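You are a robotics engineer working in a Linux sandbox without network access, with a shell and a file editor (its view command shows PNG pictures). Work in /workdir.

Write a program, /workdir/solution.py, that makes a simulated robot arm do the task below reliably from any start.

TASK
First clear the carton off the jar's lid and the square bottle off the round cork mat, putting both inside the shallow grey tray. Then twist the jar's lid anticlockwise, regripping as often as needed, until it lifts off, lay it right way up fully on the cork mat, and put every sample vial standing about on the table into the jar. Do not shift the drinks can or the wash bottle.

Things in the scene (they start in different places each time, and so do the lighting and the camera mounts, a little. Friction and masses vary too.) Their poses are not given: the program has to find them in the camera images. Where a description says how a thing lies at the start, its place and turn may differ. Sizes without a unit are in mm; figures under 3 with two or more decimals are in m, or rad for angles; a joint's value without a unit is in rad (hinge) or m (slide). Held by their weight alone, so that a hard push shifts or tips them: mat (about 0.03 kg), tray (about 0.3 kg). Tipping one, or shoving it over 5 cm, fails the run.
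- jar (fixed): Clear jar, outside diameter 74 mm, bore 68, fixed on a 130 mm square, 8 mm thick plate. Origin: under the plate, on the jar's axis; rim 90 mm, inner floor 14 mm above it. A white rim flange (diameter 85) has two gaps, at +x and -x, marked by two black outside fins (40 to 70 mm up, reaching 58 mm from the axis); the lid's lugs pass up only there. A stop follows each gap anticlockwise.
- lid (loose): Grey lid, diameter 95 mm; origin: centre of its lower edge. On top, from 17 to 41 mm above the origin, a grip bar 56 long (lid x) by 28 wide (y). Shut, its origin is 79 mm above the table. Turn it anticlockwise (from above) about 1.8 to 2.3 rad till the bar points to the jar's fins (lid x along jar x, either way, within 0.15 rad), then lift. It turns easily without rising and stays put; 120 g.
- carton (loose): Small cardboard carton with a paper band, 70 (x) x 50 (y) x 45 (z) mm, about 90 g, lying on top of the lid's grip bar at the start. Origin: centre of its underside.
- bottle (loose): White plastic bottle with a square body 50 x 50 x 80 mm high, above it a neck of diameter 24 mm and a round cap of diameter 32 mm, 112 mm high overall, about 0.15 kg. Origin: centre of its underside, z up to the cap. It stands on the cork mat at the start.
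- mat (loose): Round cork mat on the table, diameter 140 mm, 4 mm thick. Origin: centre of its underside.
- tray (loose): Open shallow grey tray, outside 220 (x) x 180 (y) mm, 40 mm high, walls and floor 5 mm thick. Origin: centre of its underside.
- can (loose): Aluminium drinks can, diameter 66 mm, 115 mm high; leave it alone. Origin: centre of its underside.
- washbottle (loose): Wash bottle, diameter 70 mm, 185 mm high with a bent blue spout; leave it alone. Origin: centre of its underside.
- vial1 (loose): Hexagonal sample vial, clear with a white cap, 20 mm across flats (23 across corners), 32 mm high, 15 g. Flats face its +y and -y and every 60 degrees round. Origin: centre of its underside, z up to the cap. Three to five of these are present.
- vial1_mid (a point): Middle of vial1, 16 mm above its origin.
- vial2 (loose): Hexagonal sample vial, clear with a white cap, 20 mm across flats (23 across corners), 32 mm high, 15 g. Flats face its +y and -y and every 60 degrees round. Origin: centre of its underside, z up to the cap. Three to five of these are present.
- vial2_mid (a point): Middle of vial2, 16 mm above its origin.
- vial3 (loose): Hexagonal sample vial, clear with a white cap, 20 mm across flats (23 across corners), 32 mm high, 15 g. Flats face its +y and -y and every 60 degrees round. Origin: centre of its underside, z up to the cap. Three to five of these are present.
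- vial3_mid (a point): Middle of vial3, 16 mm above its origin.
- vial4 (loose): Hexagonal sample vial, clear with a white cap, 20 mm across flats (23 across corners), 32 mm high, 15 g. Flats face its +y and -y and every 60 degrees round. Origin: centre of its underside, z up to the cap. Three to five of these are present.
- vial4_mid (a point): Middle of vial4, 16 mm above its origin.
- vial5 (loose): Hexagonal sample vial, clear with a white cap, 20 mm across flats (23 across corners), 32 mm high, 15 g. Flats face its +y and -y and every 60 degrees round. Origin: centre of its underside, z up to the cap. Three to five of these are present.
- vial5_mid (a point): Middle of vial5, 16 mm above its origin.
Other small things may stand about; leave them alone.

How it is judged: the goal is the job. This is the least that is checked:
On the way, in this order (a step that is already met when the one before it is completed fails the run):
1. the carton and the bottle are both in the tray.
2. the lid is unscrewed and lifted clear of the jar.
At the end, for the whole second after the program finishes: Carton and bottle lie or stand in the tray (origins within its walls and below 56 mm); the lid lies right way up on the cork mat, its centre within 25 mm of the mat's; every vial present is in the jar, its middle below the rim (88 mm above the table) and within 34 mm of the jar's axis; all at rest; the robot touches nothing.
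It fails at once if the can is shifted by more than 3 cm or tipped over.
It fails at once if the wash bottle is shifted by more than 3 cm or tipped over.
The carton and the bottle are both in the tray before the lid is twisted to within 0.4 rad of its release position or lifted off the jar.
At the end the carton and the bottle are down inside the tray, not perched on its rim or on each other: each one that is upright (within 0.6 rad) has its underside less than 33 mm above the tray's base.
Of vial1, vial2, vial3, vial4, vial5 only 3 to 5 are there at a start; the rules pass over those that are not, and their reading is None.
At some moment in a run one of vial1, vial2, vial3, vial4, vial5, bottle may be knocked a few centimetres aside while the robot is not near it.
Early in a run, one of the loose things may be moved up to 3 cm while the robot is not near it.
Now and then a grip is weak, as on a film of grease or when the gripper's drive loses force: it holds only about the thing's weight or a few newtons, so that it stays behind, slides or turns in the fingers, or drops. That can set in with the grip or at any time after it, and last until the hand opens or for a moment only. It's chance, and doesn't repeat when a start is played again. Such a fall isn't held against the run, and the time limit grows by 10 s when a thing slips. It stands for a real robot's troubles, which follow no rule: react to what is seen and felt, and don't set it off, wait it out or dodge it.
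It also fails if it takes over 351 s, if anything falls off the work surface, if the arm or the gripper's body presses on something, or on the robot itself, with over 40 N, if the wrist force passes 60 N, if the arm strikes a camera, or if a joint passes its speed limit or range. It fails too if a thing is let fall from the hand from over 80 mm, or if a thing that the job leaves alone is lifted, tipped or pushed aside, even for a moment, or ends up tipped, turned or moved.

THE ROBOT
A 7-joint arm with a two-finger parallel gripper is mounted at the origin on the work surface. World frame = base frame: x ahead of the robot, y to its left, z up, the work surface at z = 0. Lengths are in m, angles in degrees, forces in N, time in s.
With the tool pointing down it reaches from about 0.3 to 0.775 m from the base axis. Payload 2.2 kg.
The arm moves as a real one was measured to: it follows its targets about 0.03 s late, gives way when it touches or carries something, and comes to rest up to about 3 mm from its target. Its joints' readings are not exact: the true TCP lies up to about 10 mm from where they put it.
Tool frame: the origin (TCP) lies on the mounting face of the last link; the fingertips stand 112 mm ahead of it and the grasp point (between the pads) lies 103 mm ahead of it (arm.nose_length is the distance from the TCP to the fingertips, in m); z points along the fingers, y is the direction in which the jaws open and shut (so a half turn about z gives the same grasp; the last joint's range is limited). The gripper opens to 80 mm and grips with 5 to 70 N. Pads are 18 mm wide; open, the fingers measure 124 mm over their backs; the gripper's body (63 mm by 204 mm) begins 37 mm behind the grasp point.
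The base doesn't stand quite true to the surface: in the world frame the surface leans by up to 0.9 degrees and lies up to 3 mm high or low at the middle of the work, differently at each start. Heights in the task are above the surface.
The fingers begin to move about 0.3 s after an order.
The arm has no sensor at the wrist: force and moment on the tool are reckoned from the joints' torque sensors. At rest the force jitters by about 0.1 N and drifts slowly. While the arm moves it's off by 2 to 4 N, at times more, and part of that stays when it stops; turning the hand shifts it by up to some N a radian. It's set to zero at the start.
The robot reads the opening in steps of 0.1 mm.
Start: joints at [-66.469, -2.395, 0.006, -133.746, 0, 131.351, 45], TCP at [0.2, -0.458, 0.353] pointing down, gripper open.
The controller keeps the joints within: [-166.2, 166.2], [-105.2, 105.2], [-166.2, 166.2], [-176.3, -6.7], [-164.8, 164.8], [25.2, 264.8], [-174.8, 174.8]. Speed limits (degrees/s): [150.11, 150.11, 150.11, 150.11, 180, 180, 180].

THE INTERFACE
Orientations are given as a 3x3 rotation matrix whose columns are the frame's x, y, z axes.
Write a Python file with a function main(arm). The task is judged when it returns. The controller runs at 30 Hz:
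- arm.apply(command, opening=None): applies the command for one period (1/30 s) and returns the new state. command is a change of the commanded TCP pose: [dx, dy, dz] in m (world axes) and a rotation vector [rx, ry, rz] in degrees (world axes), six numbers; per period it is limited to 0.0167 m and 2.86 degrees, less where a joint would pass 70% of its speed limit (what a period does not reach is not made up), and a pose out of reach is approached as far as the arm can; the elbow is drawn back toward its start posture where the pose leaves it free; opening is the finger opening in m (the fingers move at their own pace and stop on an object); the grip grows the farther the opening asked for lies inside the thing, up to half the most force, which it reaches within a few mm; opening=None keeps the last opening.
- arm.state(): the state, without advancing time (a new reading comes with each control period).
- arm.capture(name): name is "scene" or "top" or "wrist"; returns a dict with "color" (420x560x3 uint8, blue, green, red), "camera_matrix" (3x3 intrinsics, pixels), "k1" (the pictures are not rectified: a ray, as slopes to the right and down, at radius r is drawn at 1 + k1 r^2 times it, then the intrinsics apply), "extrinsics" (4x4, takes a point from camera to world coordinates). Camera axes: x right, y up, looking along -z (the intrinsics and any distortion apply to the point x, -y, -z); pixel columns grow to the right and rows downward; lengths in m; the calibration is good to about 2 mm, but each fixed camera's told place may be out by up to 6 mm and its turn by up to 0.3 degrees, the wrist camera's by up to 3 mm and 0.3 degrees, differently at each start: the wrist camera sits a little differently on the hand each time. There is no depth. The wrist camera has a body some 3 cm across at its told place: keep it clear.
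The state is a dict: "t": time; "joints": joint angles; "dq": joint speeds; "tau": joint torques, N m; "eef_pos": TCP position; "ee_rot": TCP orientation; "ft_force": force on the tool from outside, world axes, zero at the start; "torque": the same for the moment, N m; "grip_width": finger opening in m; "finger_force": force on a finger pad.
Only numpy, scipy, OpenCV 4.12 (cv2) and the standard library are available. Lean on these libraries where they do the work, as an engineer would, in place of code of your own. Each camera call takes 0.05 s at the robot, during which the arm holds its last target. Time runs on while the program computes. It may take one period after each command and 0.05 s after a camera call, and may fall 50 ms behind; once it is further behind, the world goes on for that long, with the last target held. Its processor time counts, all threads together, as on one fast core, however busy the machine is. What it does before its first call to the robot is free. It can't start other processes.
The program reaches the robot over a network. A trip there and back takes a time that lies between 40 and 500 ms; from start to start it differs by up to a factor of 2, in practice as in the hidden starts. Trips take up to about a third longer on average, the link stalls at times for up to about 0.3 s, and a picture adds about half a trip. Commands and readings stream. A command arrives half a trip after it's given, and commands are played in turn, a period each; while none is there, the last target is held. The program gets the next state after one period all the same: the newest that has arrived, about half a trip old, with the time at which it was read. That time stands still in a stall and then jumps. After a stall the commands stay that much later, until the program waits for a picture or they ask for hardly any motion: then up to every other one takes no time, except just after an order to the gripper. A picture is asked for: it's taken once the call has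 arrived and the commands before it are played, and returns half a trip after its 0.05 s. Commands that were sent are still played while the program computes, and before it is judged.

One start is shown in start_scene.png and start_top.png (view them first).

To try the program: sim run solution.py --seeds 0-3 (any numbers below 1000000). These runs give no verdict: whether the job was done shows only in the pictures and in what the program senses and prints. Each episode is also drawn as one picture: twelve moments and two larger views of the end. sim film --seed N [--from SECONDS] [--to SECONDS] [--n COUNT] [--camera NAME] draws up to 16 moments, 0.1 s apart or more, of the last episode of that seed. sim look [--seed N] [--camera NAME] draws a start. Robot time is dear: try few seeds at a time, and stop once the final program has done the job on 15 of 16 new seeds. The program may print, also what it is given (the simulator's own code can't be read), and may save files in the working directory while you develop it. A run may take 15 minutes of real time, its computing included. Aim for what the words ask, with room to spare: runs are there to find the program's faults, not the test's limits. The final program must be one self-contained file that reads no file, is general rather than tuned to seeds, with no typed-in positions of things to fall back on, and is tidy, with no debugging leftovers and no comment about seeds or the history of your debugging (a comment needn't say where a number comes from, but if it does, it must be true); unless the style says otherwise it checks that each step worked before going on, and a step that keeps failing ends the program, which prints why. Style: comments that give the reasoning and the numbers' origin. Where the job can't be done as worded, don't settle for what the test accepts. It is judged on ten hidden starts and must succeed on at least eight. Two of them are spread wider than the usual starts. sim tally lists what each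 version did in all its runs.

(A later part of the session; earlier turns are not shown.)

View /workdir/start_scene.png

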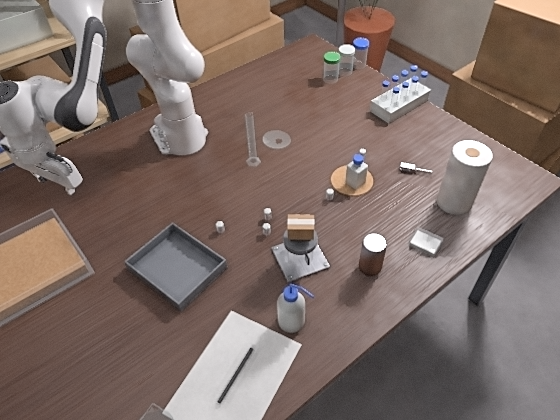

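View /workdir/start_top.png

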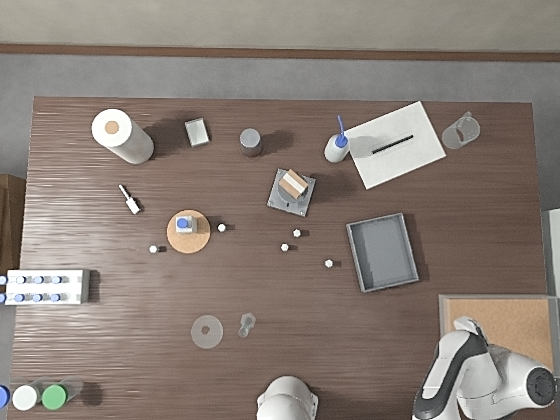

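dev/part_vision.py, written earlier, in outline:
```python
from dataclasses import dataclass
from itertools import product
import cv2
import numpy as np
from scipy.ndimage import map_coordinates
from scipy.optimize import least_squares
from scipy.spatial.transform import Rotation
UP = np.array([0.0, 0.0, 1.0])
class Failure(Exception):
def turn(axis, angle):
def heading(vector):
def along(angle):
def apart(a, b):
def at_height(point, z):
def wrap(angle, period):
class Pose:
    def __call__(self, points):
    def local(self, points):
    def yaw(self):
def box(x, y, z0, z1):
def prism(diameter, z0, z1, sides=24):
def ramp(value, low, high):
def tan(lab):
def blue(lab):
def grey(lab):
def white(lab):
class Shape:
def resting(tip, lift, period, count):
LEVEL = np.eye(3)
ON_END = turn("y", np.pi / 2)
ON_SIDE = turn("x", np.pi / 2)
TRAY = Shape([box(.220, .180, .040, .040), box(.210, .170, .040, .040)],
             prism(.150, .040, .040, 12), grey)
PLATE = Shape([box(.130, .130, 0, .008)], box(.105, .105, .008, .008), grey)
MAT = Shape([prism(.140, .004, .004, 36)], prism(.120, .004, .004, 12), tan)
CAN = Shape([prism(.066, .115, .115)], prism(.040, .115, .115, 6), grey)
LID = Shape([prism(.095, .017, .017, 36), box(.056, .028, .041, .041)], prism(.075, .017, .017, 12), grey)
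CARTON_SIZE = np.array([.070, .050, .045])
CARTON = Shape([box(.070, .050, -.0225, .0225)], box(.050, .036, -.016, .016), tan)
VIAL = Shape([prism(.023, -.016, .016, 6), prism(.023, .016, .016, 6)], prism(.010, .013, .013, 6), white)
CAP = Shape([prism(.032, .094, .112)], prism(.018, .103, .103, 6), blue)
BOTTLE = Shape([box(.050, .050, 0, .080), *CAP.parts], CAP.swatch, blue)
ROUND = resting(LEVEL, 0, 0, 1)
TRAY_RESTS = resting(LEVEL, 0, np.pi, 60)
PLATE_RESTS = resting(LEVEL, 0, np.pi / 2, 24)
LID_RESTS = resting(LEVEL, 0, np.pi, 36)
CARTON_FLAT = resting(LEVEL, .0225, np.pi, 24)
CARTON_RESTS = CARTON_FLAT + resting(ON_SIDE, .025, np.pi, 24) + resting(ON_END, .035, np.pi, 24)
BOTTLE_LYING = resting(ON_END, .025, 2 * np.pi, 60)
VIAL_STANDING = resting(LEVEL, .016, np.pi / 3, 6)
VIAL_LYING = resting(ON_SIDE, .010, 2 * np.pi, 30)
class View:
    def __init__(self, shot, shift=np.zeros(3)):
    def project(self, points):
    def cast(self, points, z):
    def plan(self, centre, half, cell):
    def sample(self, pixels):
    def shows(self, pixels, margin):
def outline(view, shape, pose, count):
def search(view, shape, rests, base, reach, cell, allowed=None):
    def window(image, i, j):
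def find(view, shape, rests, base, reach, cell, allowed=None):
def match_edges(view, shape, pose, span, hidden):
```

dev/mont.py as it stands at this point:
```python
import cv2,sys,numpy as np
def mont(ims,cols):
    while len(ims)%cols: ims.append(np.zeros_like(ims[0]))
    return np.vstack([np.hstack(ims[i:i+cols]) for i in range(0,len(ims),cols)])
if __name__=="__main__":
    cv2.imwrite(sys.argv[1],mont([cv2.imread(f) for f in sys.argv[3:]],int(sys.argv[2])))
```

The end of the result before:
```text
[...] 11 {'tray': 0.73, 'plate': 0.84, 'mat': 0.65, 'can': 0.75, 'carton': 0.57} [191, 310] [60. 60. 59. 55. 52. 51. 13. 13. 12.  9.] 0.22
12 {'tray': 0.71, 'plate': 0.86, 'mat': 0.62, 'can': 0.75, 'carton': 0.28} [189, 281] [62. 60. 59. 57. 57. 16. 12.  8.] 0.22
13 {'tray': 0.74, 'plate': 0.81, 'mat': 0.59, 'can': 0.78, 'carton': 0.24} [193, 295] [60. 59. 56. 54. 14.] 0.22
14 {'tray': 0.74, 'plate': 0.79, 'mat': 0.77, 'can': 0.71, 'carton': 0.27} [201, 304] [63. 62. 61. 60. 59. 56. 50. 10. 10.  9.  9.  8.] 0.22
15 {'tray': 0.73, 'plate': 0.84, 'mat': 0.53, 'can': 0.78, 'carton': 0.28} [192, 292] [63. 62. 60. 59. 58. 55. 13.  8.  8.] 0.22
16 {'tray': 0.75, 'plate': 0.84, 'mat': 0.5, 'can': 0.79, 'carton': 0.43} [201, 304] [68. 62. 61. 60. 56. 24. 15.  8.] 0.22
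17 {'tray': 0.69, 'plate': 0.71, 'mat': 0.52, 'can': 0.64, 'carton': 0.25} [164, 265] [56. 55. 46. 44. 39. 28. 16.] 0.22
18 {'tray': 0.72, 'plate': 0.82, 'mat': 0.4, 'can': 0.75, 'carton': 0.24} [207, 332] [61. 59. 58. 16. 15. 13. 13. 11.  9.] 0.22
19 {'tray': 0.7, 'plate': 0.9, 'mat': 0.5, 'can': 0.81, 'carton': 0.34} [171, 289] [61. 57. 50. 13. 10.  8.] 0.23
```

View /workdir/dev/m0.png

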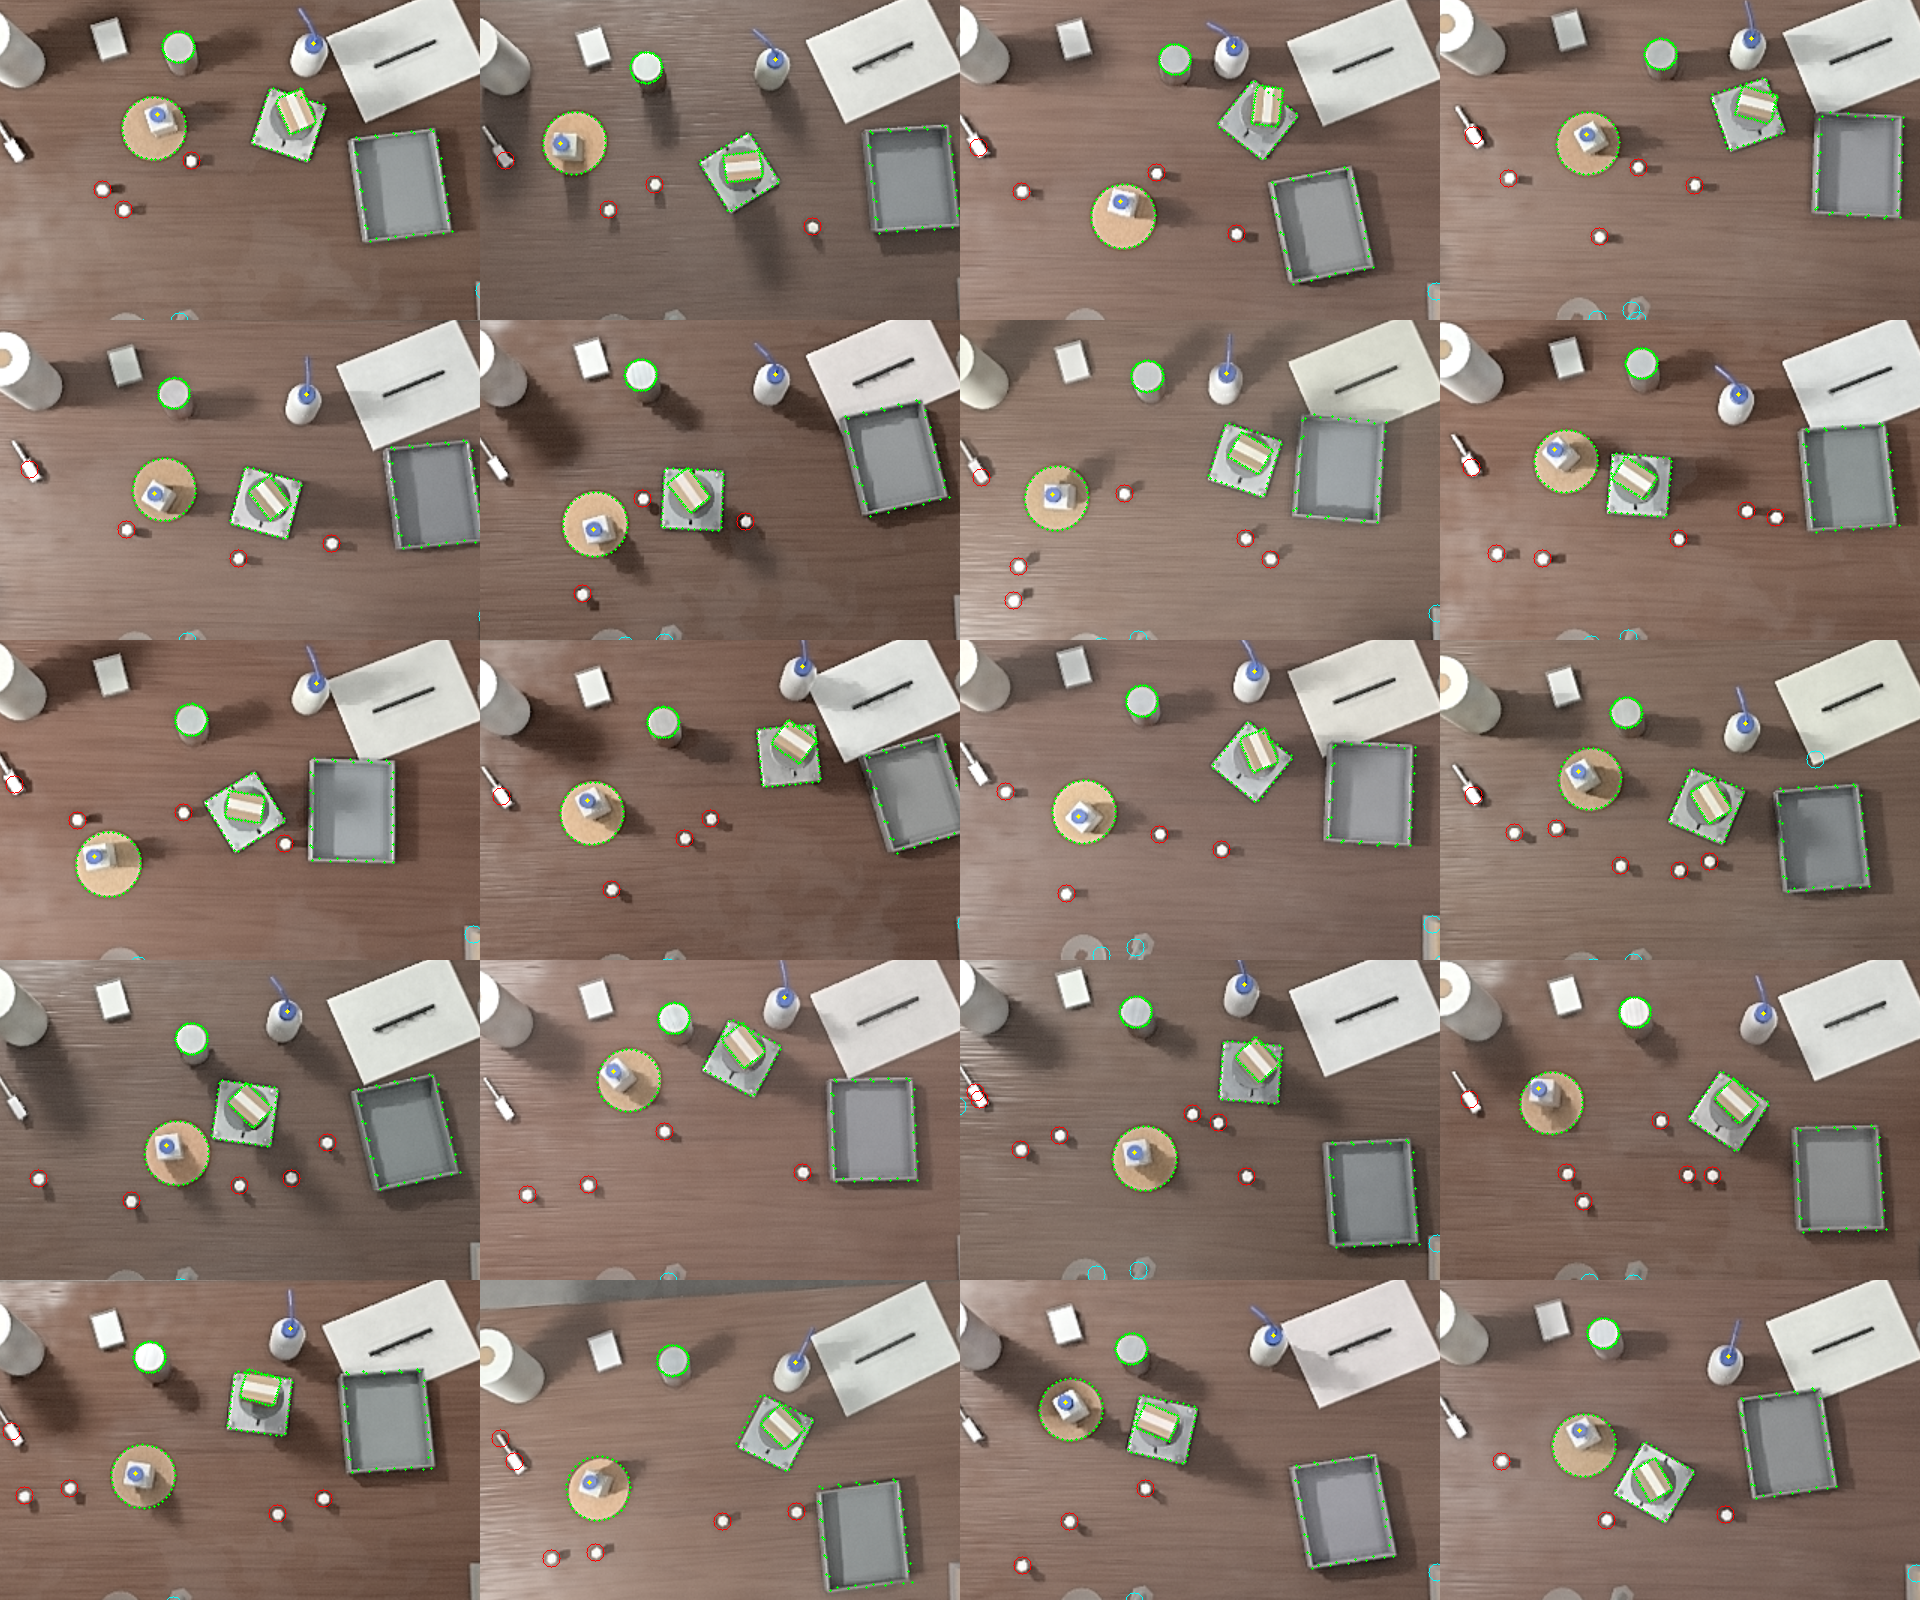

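```bash
cd /workdir; cat > dev/t_w.py <<'E'
import sys,pickle,time; sys.path.insert(0,'dev')
from part_vision import *; from mont import mont
np.set_printoptions(precision=4,suppress=True,linewidth=220)
C=np.array([.55,0,0]);Hf=np.array([.33,.55])
rows=[]
for s in range(0,120,2):
    v=View(pickle.load(open(f'dev/data/s{s}.pkl','rb'))['top'])
    _,pl=find(v,PLATE,PLATE_RESTS,C,Hf,.003);_,m=find(v,MAT,ROUND,C,Hf,.003);_,c=find(v,CARTON,CARTON_FLAT,at_height(pl.p,.12),.04,.002)
    g=lambda P:np.median(v.sample(v.project(P)[None])[0],0)
    rows.append(np.r_[np.median(v.plan(C,Hf,.01)[0].reshape(-1,3),0),g(m(MAT.swatch)),g(c(box(.04,.034,.0225,.0225))),g(pl(PLATE.swatch))])
rows=np.array(rows); print(np.percentile(rows,[0,10,50,90,100],axis=0).round())
print(np.percentile(rows[:,2::3]-rows[:,1::3],[0,10,50,90,100],axis=0).round())
print(np.percentile(rows[:,2::3]*.5+rows[:,1::3],[0,10,50,90,100],axis=0).round())
D={}
for f in('p1','p2'): D.update({p['name']:p for p in pickle.load(open(f'dev/data/{f}.pkl','rb'))[0]})
ims=[]
def show(name,shape,rests,base,reach,cell,names,shift=np.zeros(3),**k):
    t=time.process_time()
    vs=[View(D[n],shift) for n in names]
    sc,p=find(vs[0],shape,rests,np.array(base,float),reach,cell)
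    q,p2,sh=refine(vs,shape,p,**k)
    print(name,round(sc,2),p.p,round(np.degrees(p.yaw),1),'->',round(q,2),p2.p,round(np.degrees(p2.yaw),1),p2.R[2],sh,round(time.process_time()-t,2))
    im=D[names[0]]['color'].copy(); v=View(D[names[0]],shift+sh)
    for u in v.project(p2(outline(v,shape,p2,60)[0])): cv2.circle(im,tuple(u.round().astype(int)),1,(0,255,0),-1)
    ims.append(im); return sh
def hid(view,pts):
    return np.any([apart(view.cast(pts,z).T,[.68,-.117])<.052 for z in(.08,.1,.125,.165)],0)
sh=show('plate',PLATE,PLATE_RESTS,[.67,-.1,0],.03,.0015,['carton1','carton2','carton3'],hidden=hid,calibrate=True)
sh2=show('plate',PLATE,PLATE_RESTS,[.67,-.1,0],.03,.0015,['lid1','lid2','lid3'],hidden=hid,calibrate=True)
for n in(['lid0','lid1'],['lid2','lid3'],['lid1'],['lid3']): show('lid',LID,LID_RESTS,[.67,-.1,.084],.03,.001,n,sh)
for n in(['carton0','carton1'],['carton2','carton3']): show('carton',CARTON,CARTON_RESTS,[.67,-.1,.125],.04,.001,n,sh,tilt=.2)
show('carton',CARTON,CARTON_RESTS,[.44,-.22,.005],.06,.001,['intray'],sh,tilt=.2)
show('tray',TRAY,TRAY_RESTS,[.44,-.22,.0],.05,.002,['overtray'],sh)
show('tray',TRAY,TRAY_RESTS,[.44,-.22,.0],.05,.002,['tray'],sh)
show('cap',CAP,ROUND,[.5,.2,.004],.06,.001,['bottle'],sh)
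show('mat',MAT,ROUND,[.5,.2,.0],.06,.0015,['bottle'],sh)
show('lying',BOTTLE,BOTTLE_LYING,[.5,.2,.0],.06,.001,['bl0','bl1'],sh,tilt=.1)
show('cap?',CAP,ROUND,[.5,.3,.0],.06,.001,['bl0','bl1'],sh,tilt=.1)
show('lying?',BOTTLE,BOTTLE_LYING,[.5,.2,.0],.1,.001,['bottle'],sh,tilt=.1)
for n in(['vial3','vial0'],['vial1','vial2'],['vial2'],['vial0']):
    show('vial',VIAL,VIAL_STANDING,[.44,-.08,.0],.05,.0007,n,sh)
    show('vial lying?',VIAL,VIAL_LYING,[.44,-.08,.0],.05,.0007,n,sh); ims.pop()
cv2.imwrite('dev/m0.png',mont([cv2.resize(i,None,fx=.85,fy=.85,interpolation=cv2.INTER_AREA) for i in ims],4))
E
python3 dev/t_w.py
```

View /workdir/dev/m0.png

```text
[[43.  5.  7. 60.  4. 17. 67.  2. 15. 56. -2. -3.]
 [45.  6.  8. 69.  5. 18. 69.  3. 16. 60. -2. -2.]
 [48.  7.  9. 75.  7. 20. 73.  5. 17. 66. -1. -1.]
 [51.  8. 11. 78.  8. 21. 77.  6. 18. 73.  1.  0.]
 [54.  9. 12. 82.  9. 22. 79.  8. 20. 89.  1.  1.]]
[[ 1.  9.  9. -4.]
 [ 1. 10. 11. -1.]
 [ 2. 12. 13.  0.]
 [ 3. 15. 14.  2.]
 [ 4. 16. 16.  3.]]
[[ 9. 13. 11. -3.]
 [10. 15. 11. -2.]
 [12. 16. 13. -1.]
 [14. 18. 15. -0.]
 [15. 19. 18.  1.]]
plate 0.53 [ 0.6768 -0.1158  0.    ] 52.5 -> 0.91 [ 0.6799 -0.1135  0.0041] 52.2 [ 0.0079 -0.0055  1.    ] [-0.0006 -0.0036 -0.0002] 0.08
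plate 0.57 [ 0.676  -0.1135  0.    ] 52.5 -> 0.91 [ 0.68   -0.1134  0.004 ] 52.2 [ 0.0144 -0.0079  0.9999] [-0.0004 -0.0037 -0.0002] 0.08
lid 0.66 [ 0.678 -0.113  0.084] 15.0 -> 0.7 [ 0.6788 -0.1135  0.0837] 15.4 [ 0.0134 -0.0065  0.9999] [0. 0. 0.] 0.07
lid 0.67 [ 0.6775 -0.1145  0.084 ] 15.0 -> 0.71 [ 0.6788 -0.1144  0.0837] 16.6 [ 0.0204 -0.0043  0.9998] [0. 0. 0.] 0.07
lid 0.67 [ 0.678 -0.114  0.084] 15.0 -> 0.67 [ 0.6781 -0.1137  0.0831] 15.8 [ 0.0049 -0.0025  1.    ] [0. 0. 0.] 0.06
lid 0.72 [ 0.679  -0.1145  0.084 ] 15.0 -> 0.68 [ 0.6788 -0.1145  0.0844] 15.9 [0.0032 0.0039 1.    ] [0. 0. 0.] 0.05
carton 0.53 [ 0.6805 -0.1145  0.1475] 172.5 -> 0.82 [ 0.6808 -0.1141  0.1481] 175.6 [0.0009 0.0015 1.    ] [0. 0. 0.] 0.09
carton 0.55 [ 0.68   -0.115   0.1475] 172.5 -> 0.8 [ 0.6805 -0.1151  0.1478] 175.6 [-0.0239 -0.0143  0.9996] [0. 0. 0.] 0.09
carton 0.62 [ 0.419  -0.2515  0.0275] 172.5 -> 0.8 [ 0.4196 -0.2503  0.0281] 176.2 [-0.018  -0.0049  0.9998] [0. 0. 0.] 0.08
tray 0.45 [ 0.43  -0.256  0.   ] 12.0 -> 0.55 [ 0.4312 -0.2532  0.0009] 12.2 [0.0063 0.0045 1.    ] [0. 0. 0.] 0.07
tray 0.8 [ 0.449 -0.249  0.   ] 12.0 -> 0.81 [ 0.4499 -0.2507  0.0011] 12.3 [ 0.006  -0.0003  1.    ] [0. 0. 0.] 0.08
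cap 0.86 [0.4815 0.175  0.004 ] 0.0 -> 0.84 [0.4813 0.1747 0.003 ] 1.5 [-0.0019 -0.0004  1.    ] [0. 0. 0.] 0.02
mat 0.57 [0.4565 0.1813 0.    ] 0.0 -> 0.82 [0.4584 0.1818 0.0049] -1.4 [ 0.0063 -0.0052  1.    ] [0. 0. 0.] 0.03
lying 0.78 [0.488 0.231 0.025] 84.0 -> 0.71 [0.4885 0.2305 0.0316] 174.9 [-0.9967  0.0813 -0.0019] [0. 0. 0.] 0.11
cap? 0.17 [0.519  0.3155 0.    ] 0.0 -> 0.43 [ 0.5204  0.3318 -0.0092] -3.7 [0.0164 0.1209 0.9925] [0. 0. 0.] 0.05
lying? 0.29 [0.508  0.2265 0.025 ] -132.0 -> 0.42 [0.5113 0.2262 0.0211] -144.0 [-0.9984 -0.01    0.0564] [0. 0. 0.] 0.11
vial 0.8 [ 0.4246 -0.0657  0.016 ] 50.0 -> 0.8 [ 0.425  -0.0655  0.0189] 55.9 [ 0.0159 -0.005   0.9999] [0. 0. 0.] 0.05
vial lying? 0.42 [ 0.4274 -0.0635  0.01  ] -36.0 -> 0.42 [ 0.4278 -0.0632  0.0132] -37.9 [-0.0001  1.      0.0049] [0. 0. 0.] 0.07
vial 0.73 [ 0.4246 -0.0684  0.016 ] 50.0 -> 0.81 [ 0.4242 -0.0674  0.0179] 56.6 [ 0.0131 -0.0133  0.9998] [0. 0. 0.] 0.05
vial lying? 0.5 [ 0.4246 -0.0716  0.01  ] 12.0 -> 0.41 [ 0.4249 -0.0725  0.009 ] 15.5 [0.1053 0.9942 0.0238] [0. 0. 0.] 0.07
vial 0.77 [ 0.4257 -0.0677  0.016 ] 50.0 -> 0.88 [ 0.4221 -0.0678  0.0218] 56.5 [ 0.0171 -0.0236  0.9996] [0. 0. 0.] 0.03
vial lying? 0.49 [ 0.4288 -0.0667  0.01  ] 96.0 -> 0.53 [ 0.4348 -0.0661  0.0016] 95.3 [-0.0019  1.      0.0012] [0. 0. 0.] 0.05
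vial 0.73 [ 0.4239 -0.0657  0.016 ] 0.0 -> 0.83 [ 0.4272 -0.0649  0.0223] -3.5 [-0.0113 -0.0067  0.9999] [0. 0. 0.] 0.03
vial lying? 0.52 [ 0.4204 -0.0677  0.01  ] -72.0 -> 0.52 [ 0.416  -0.0685  0.0043] -73.8 [-0.0048  1.      0.0002] [0. 0. 0.] 0.05
```

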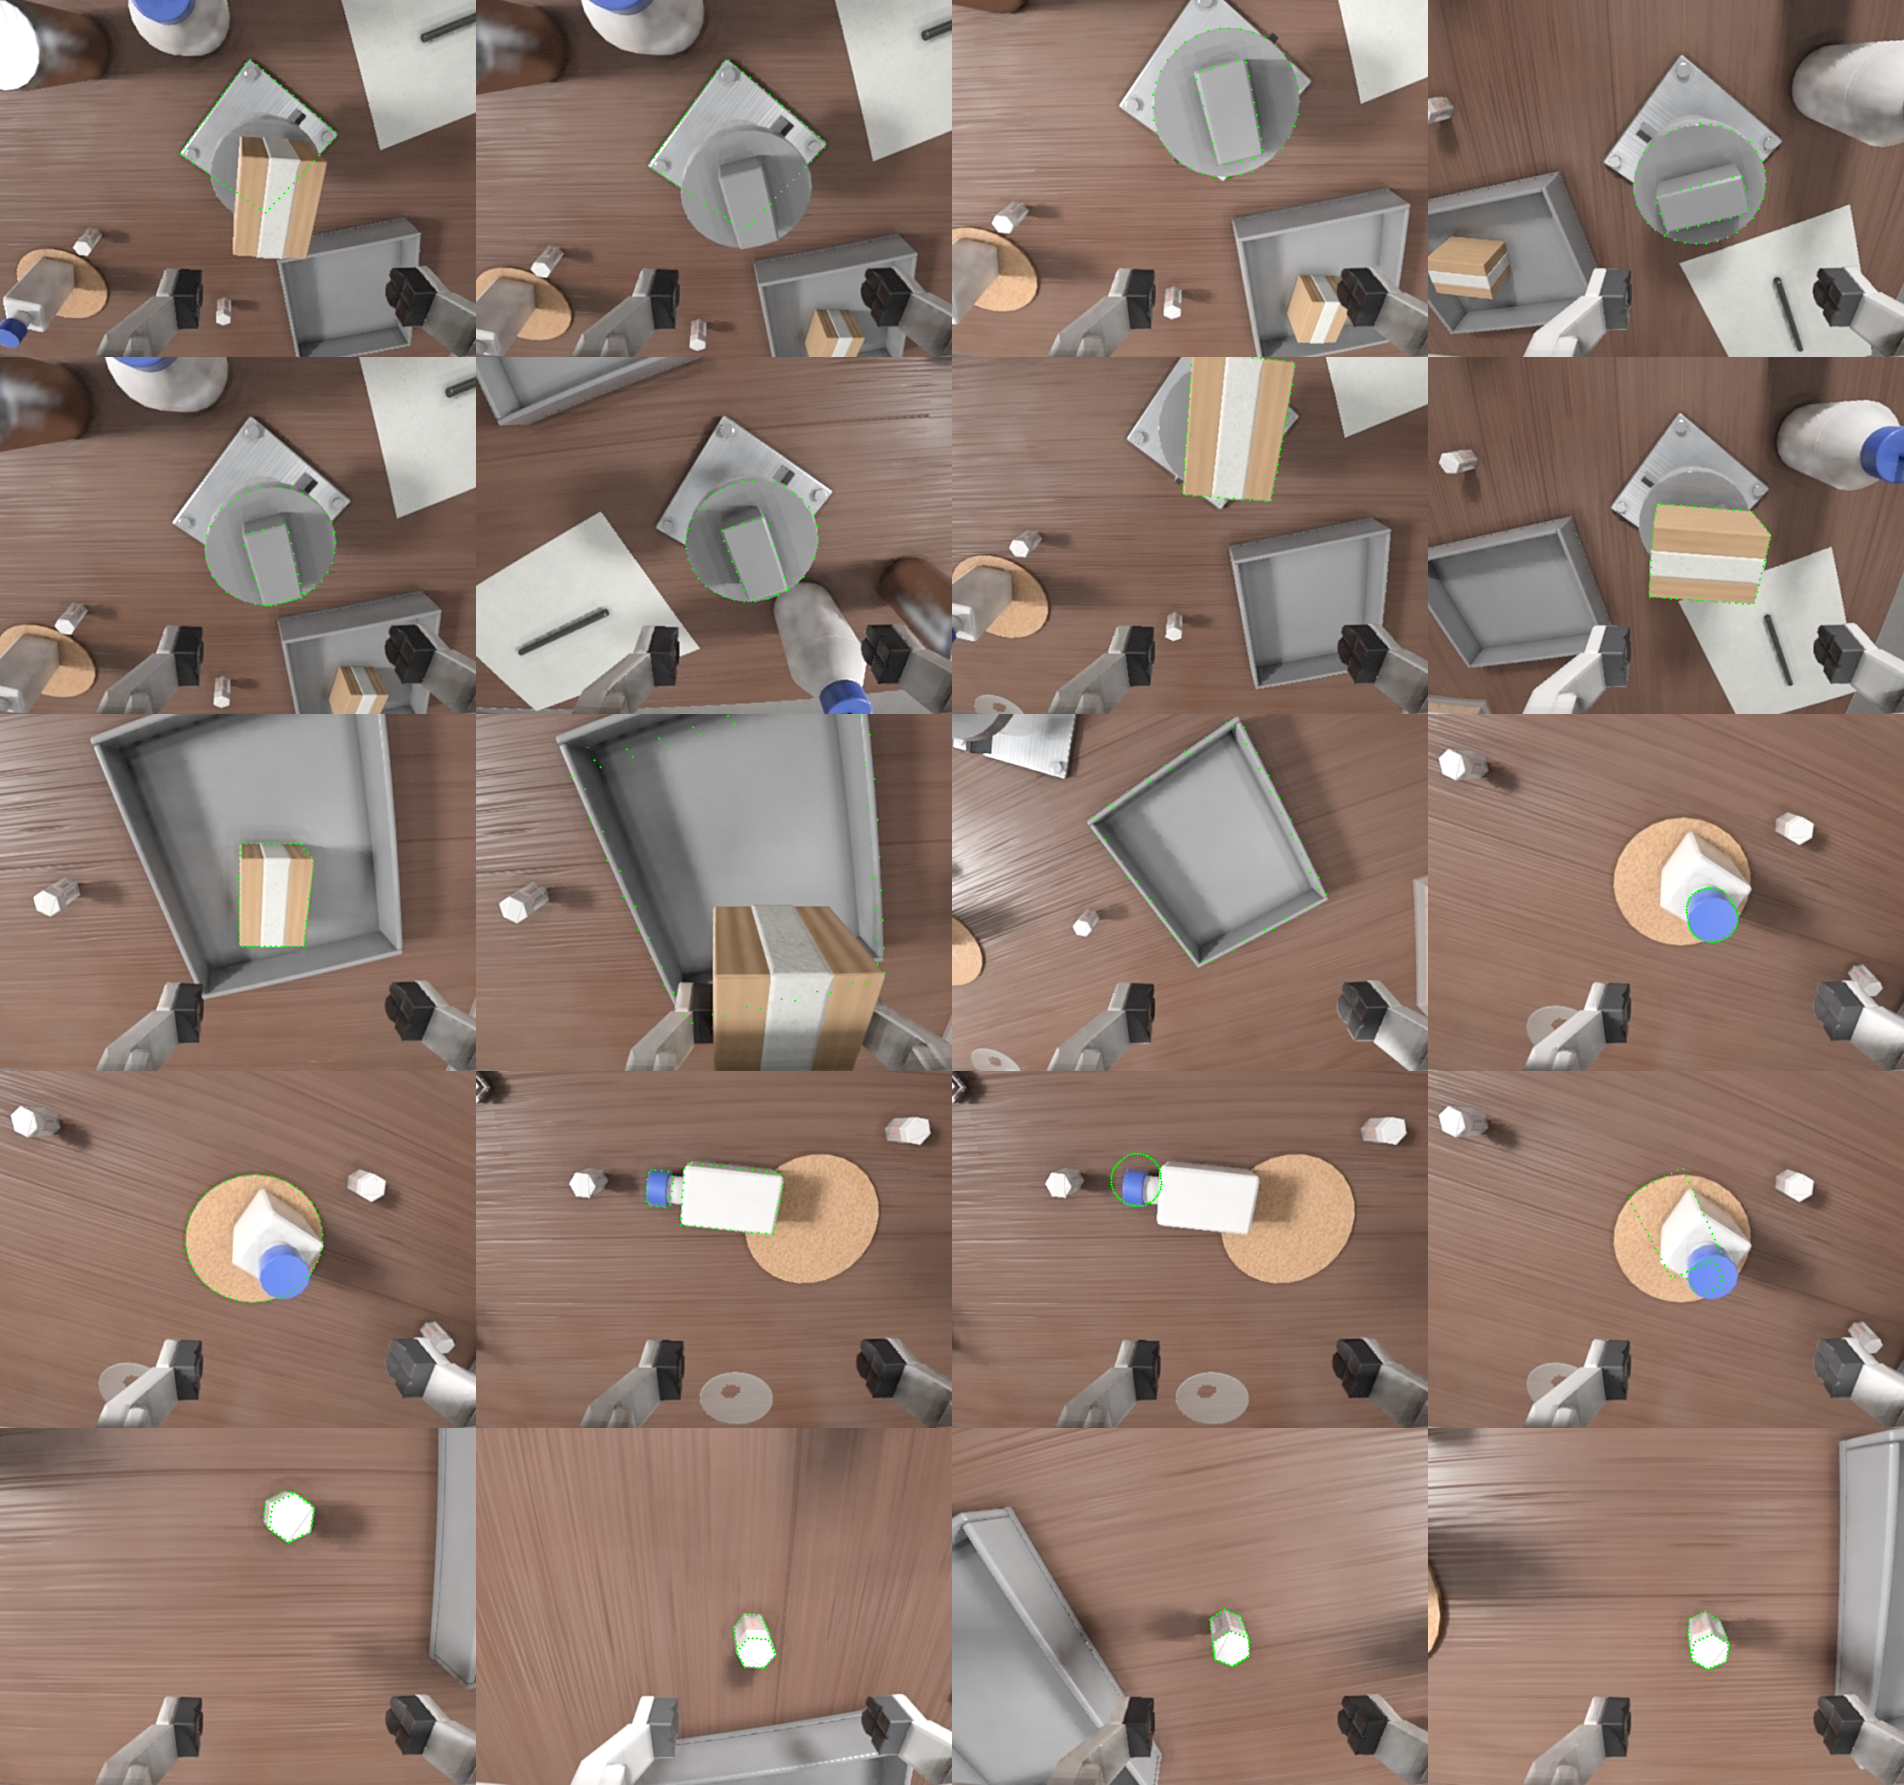

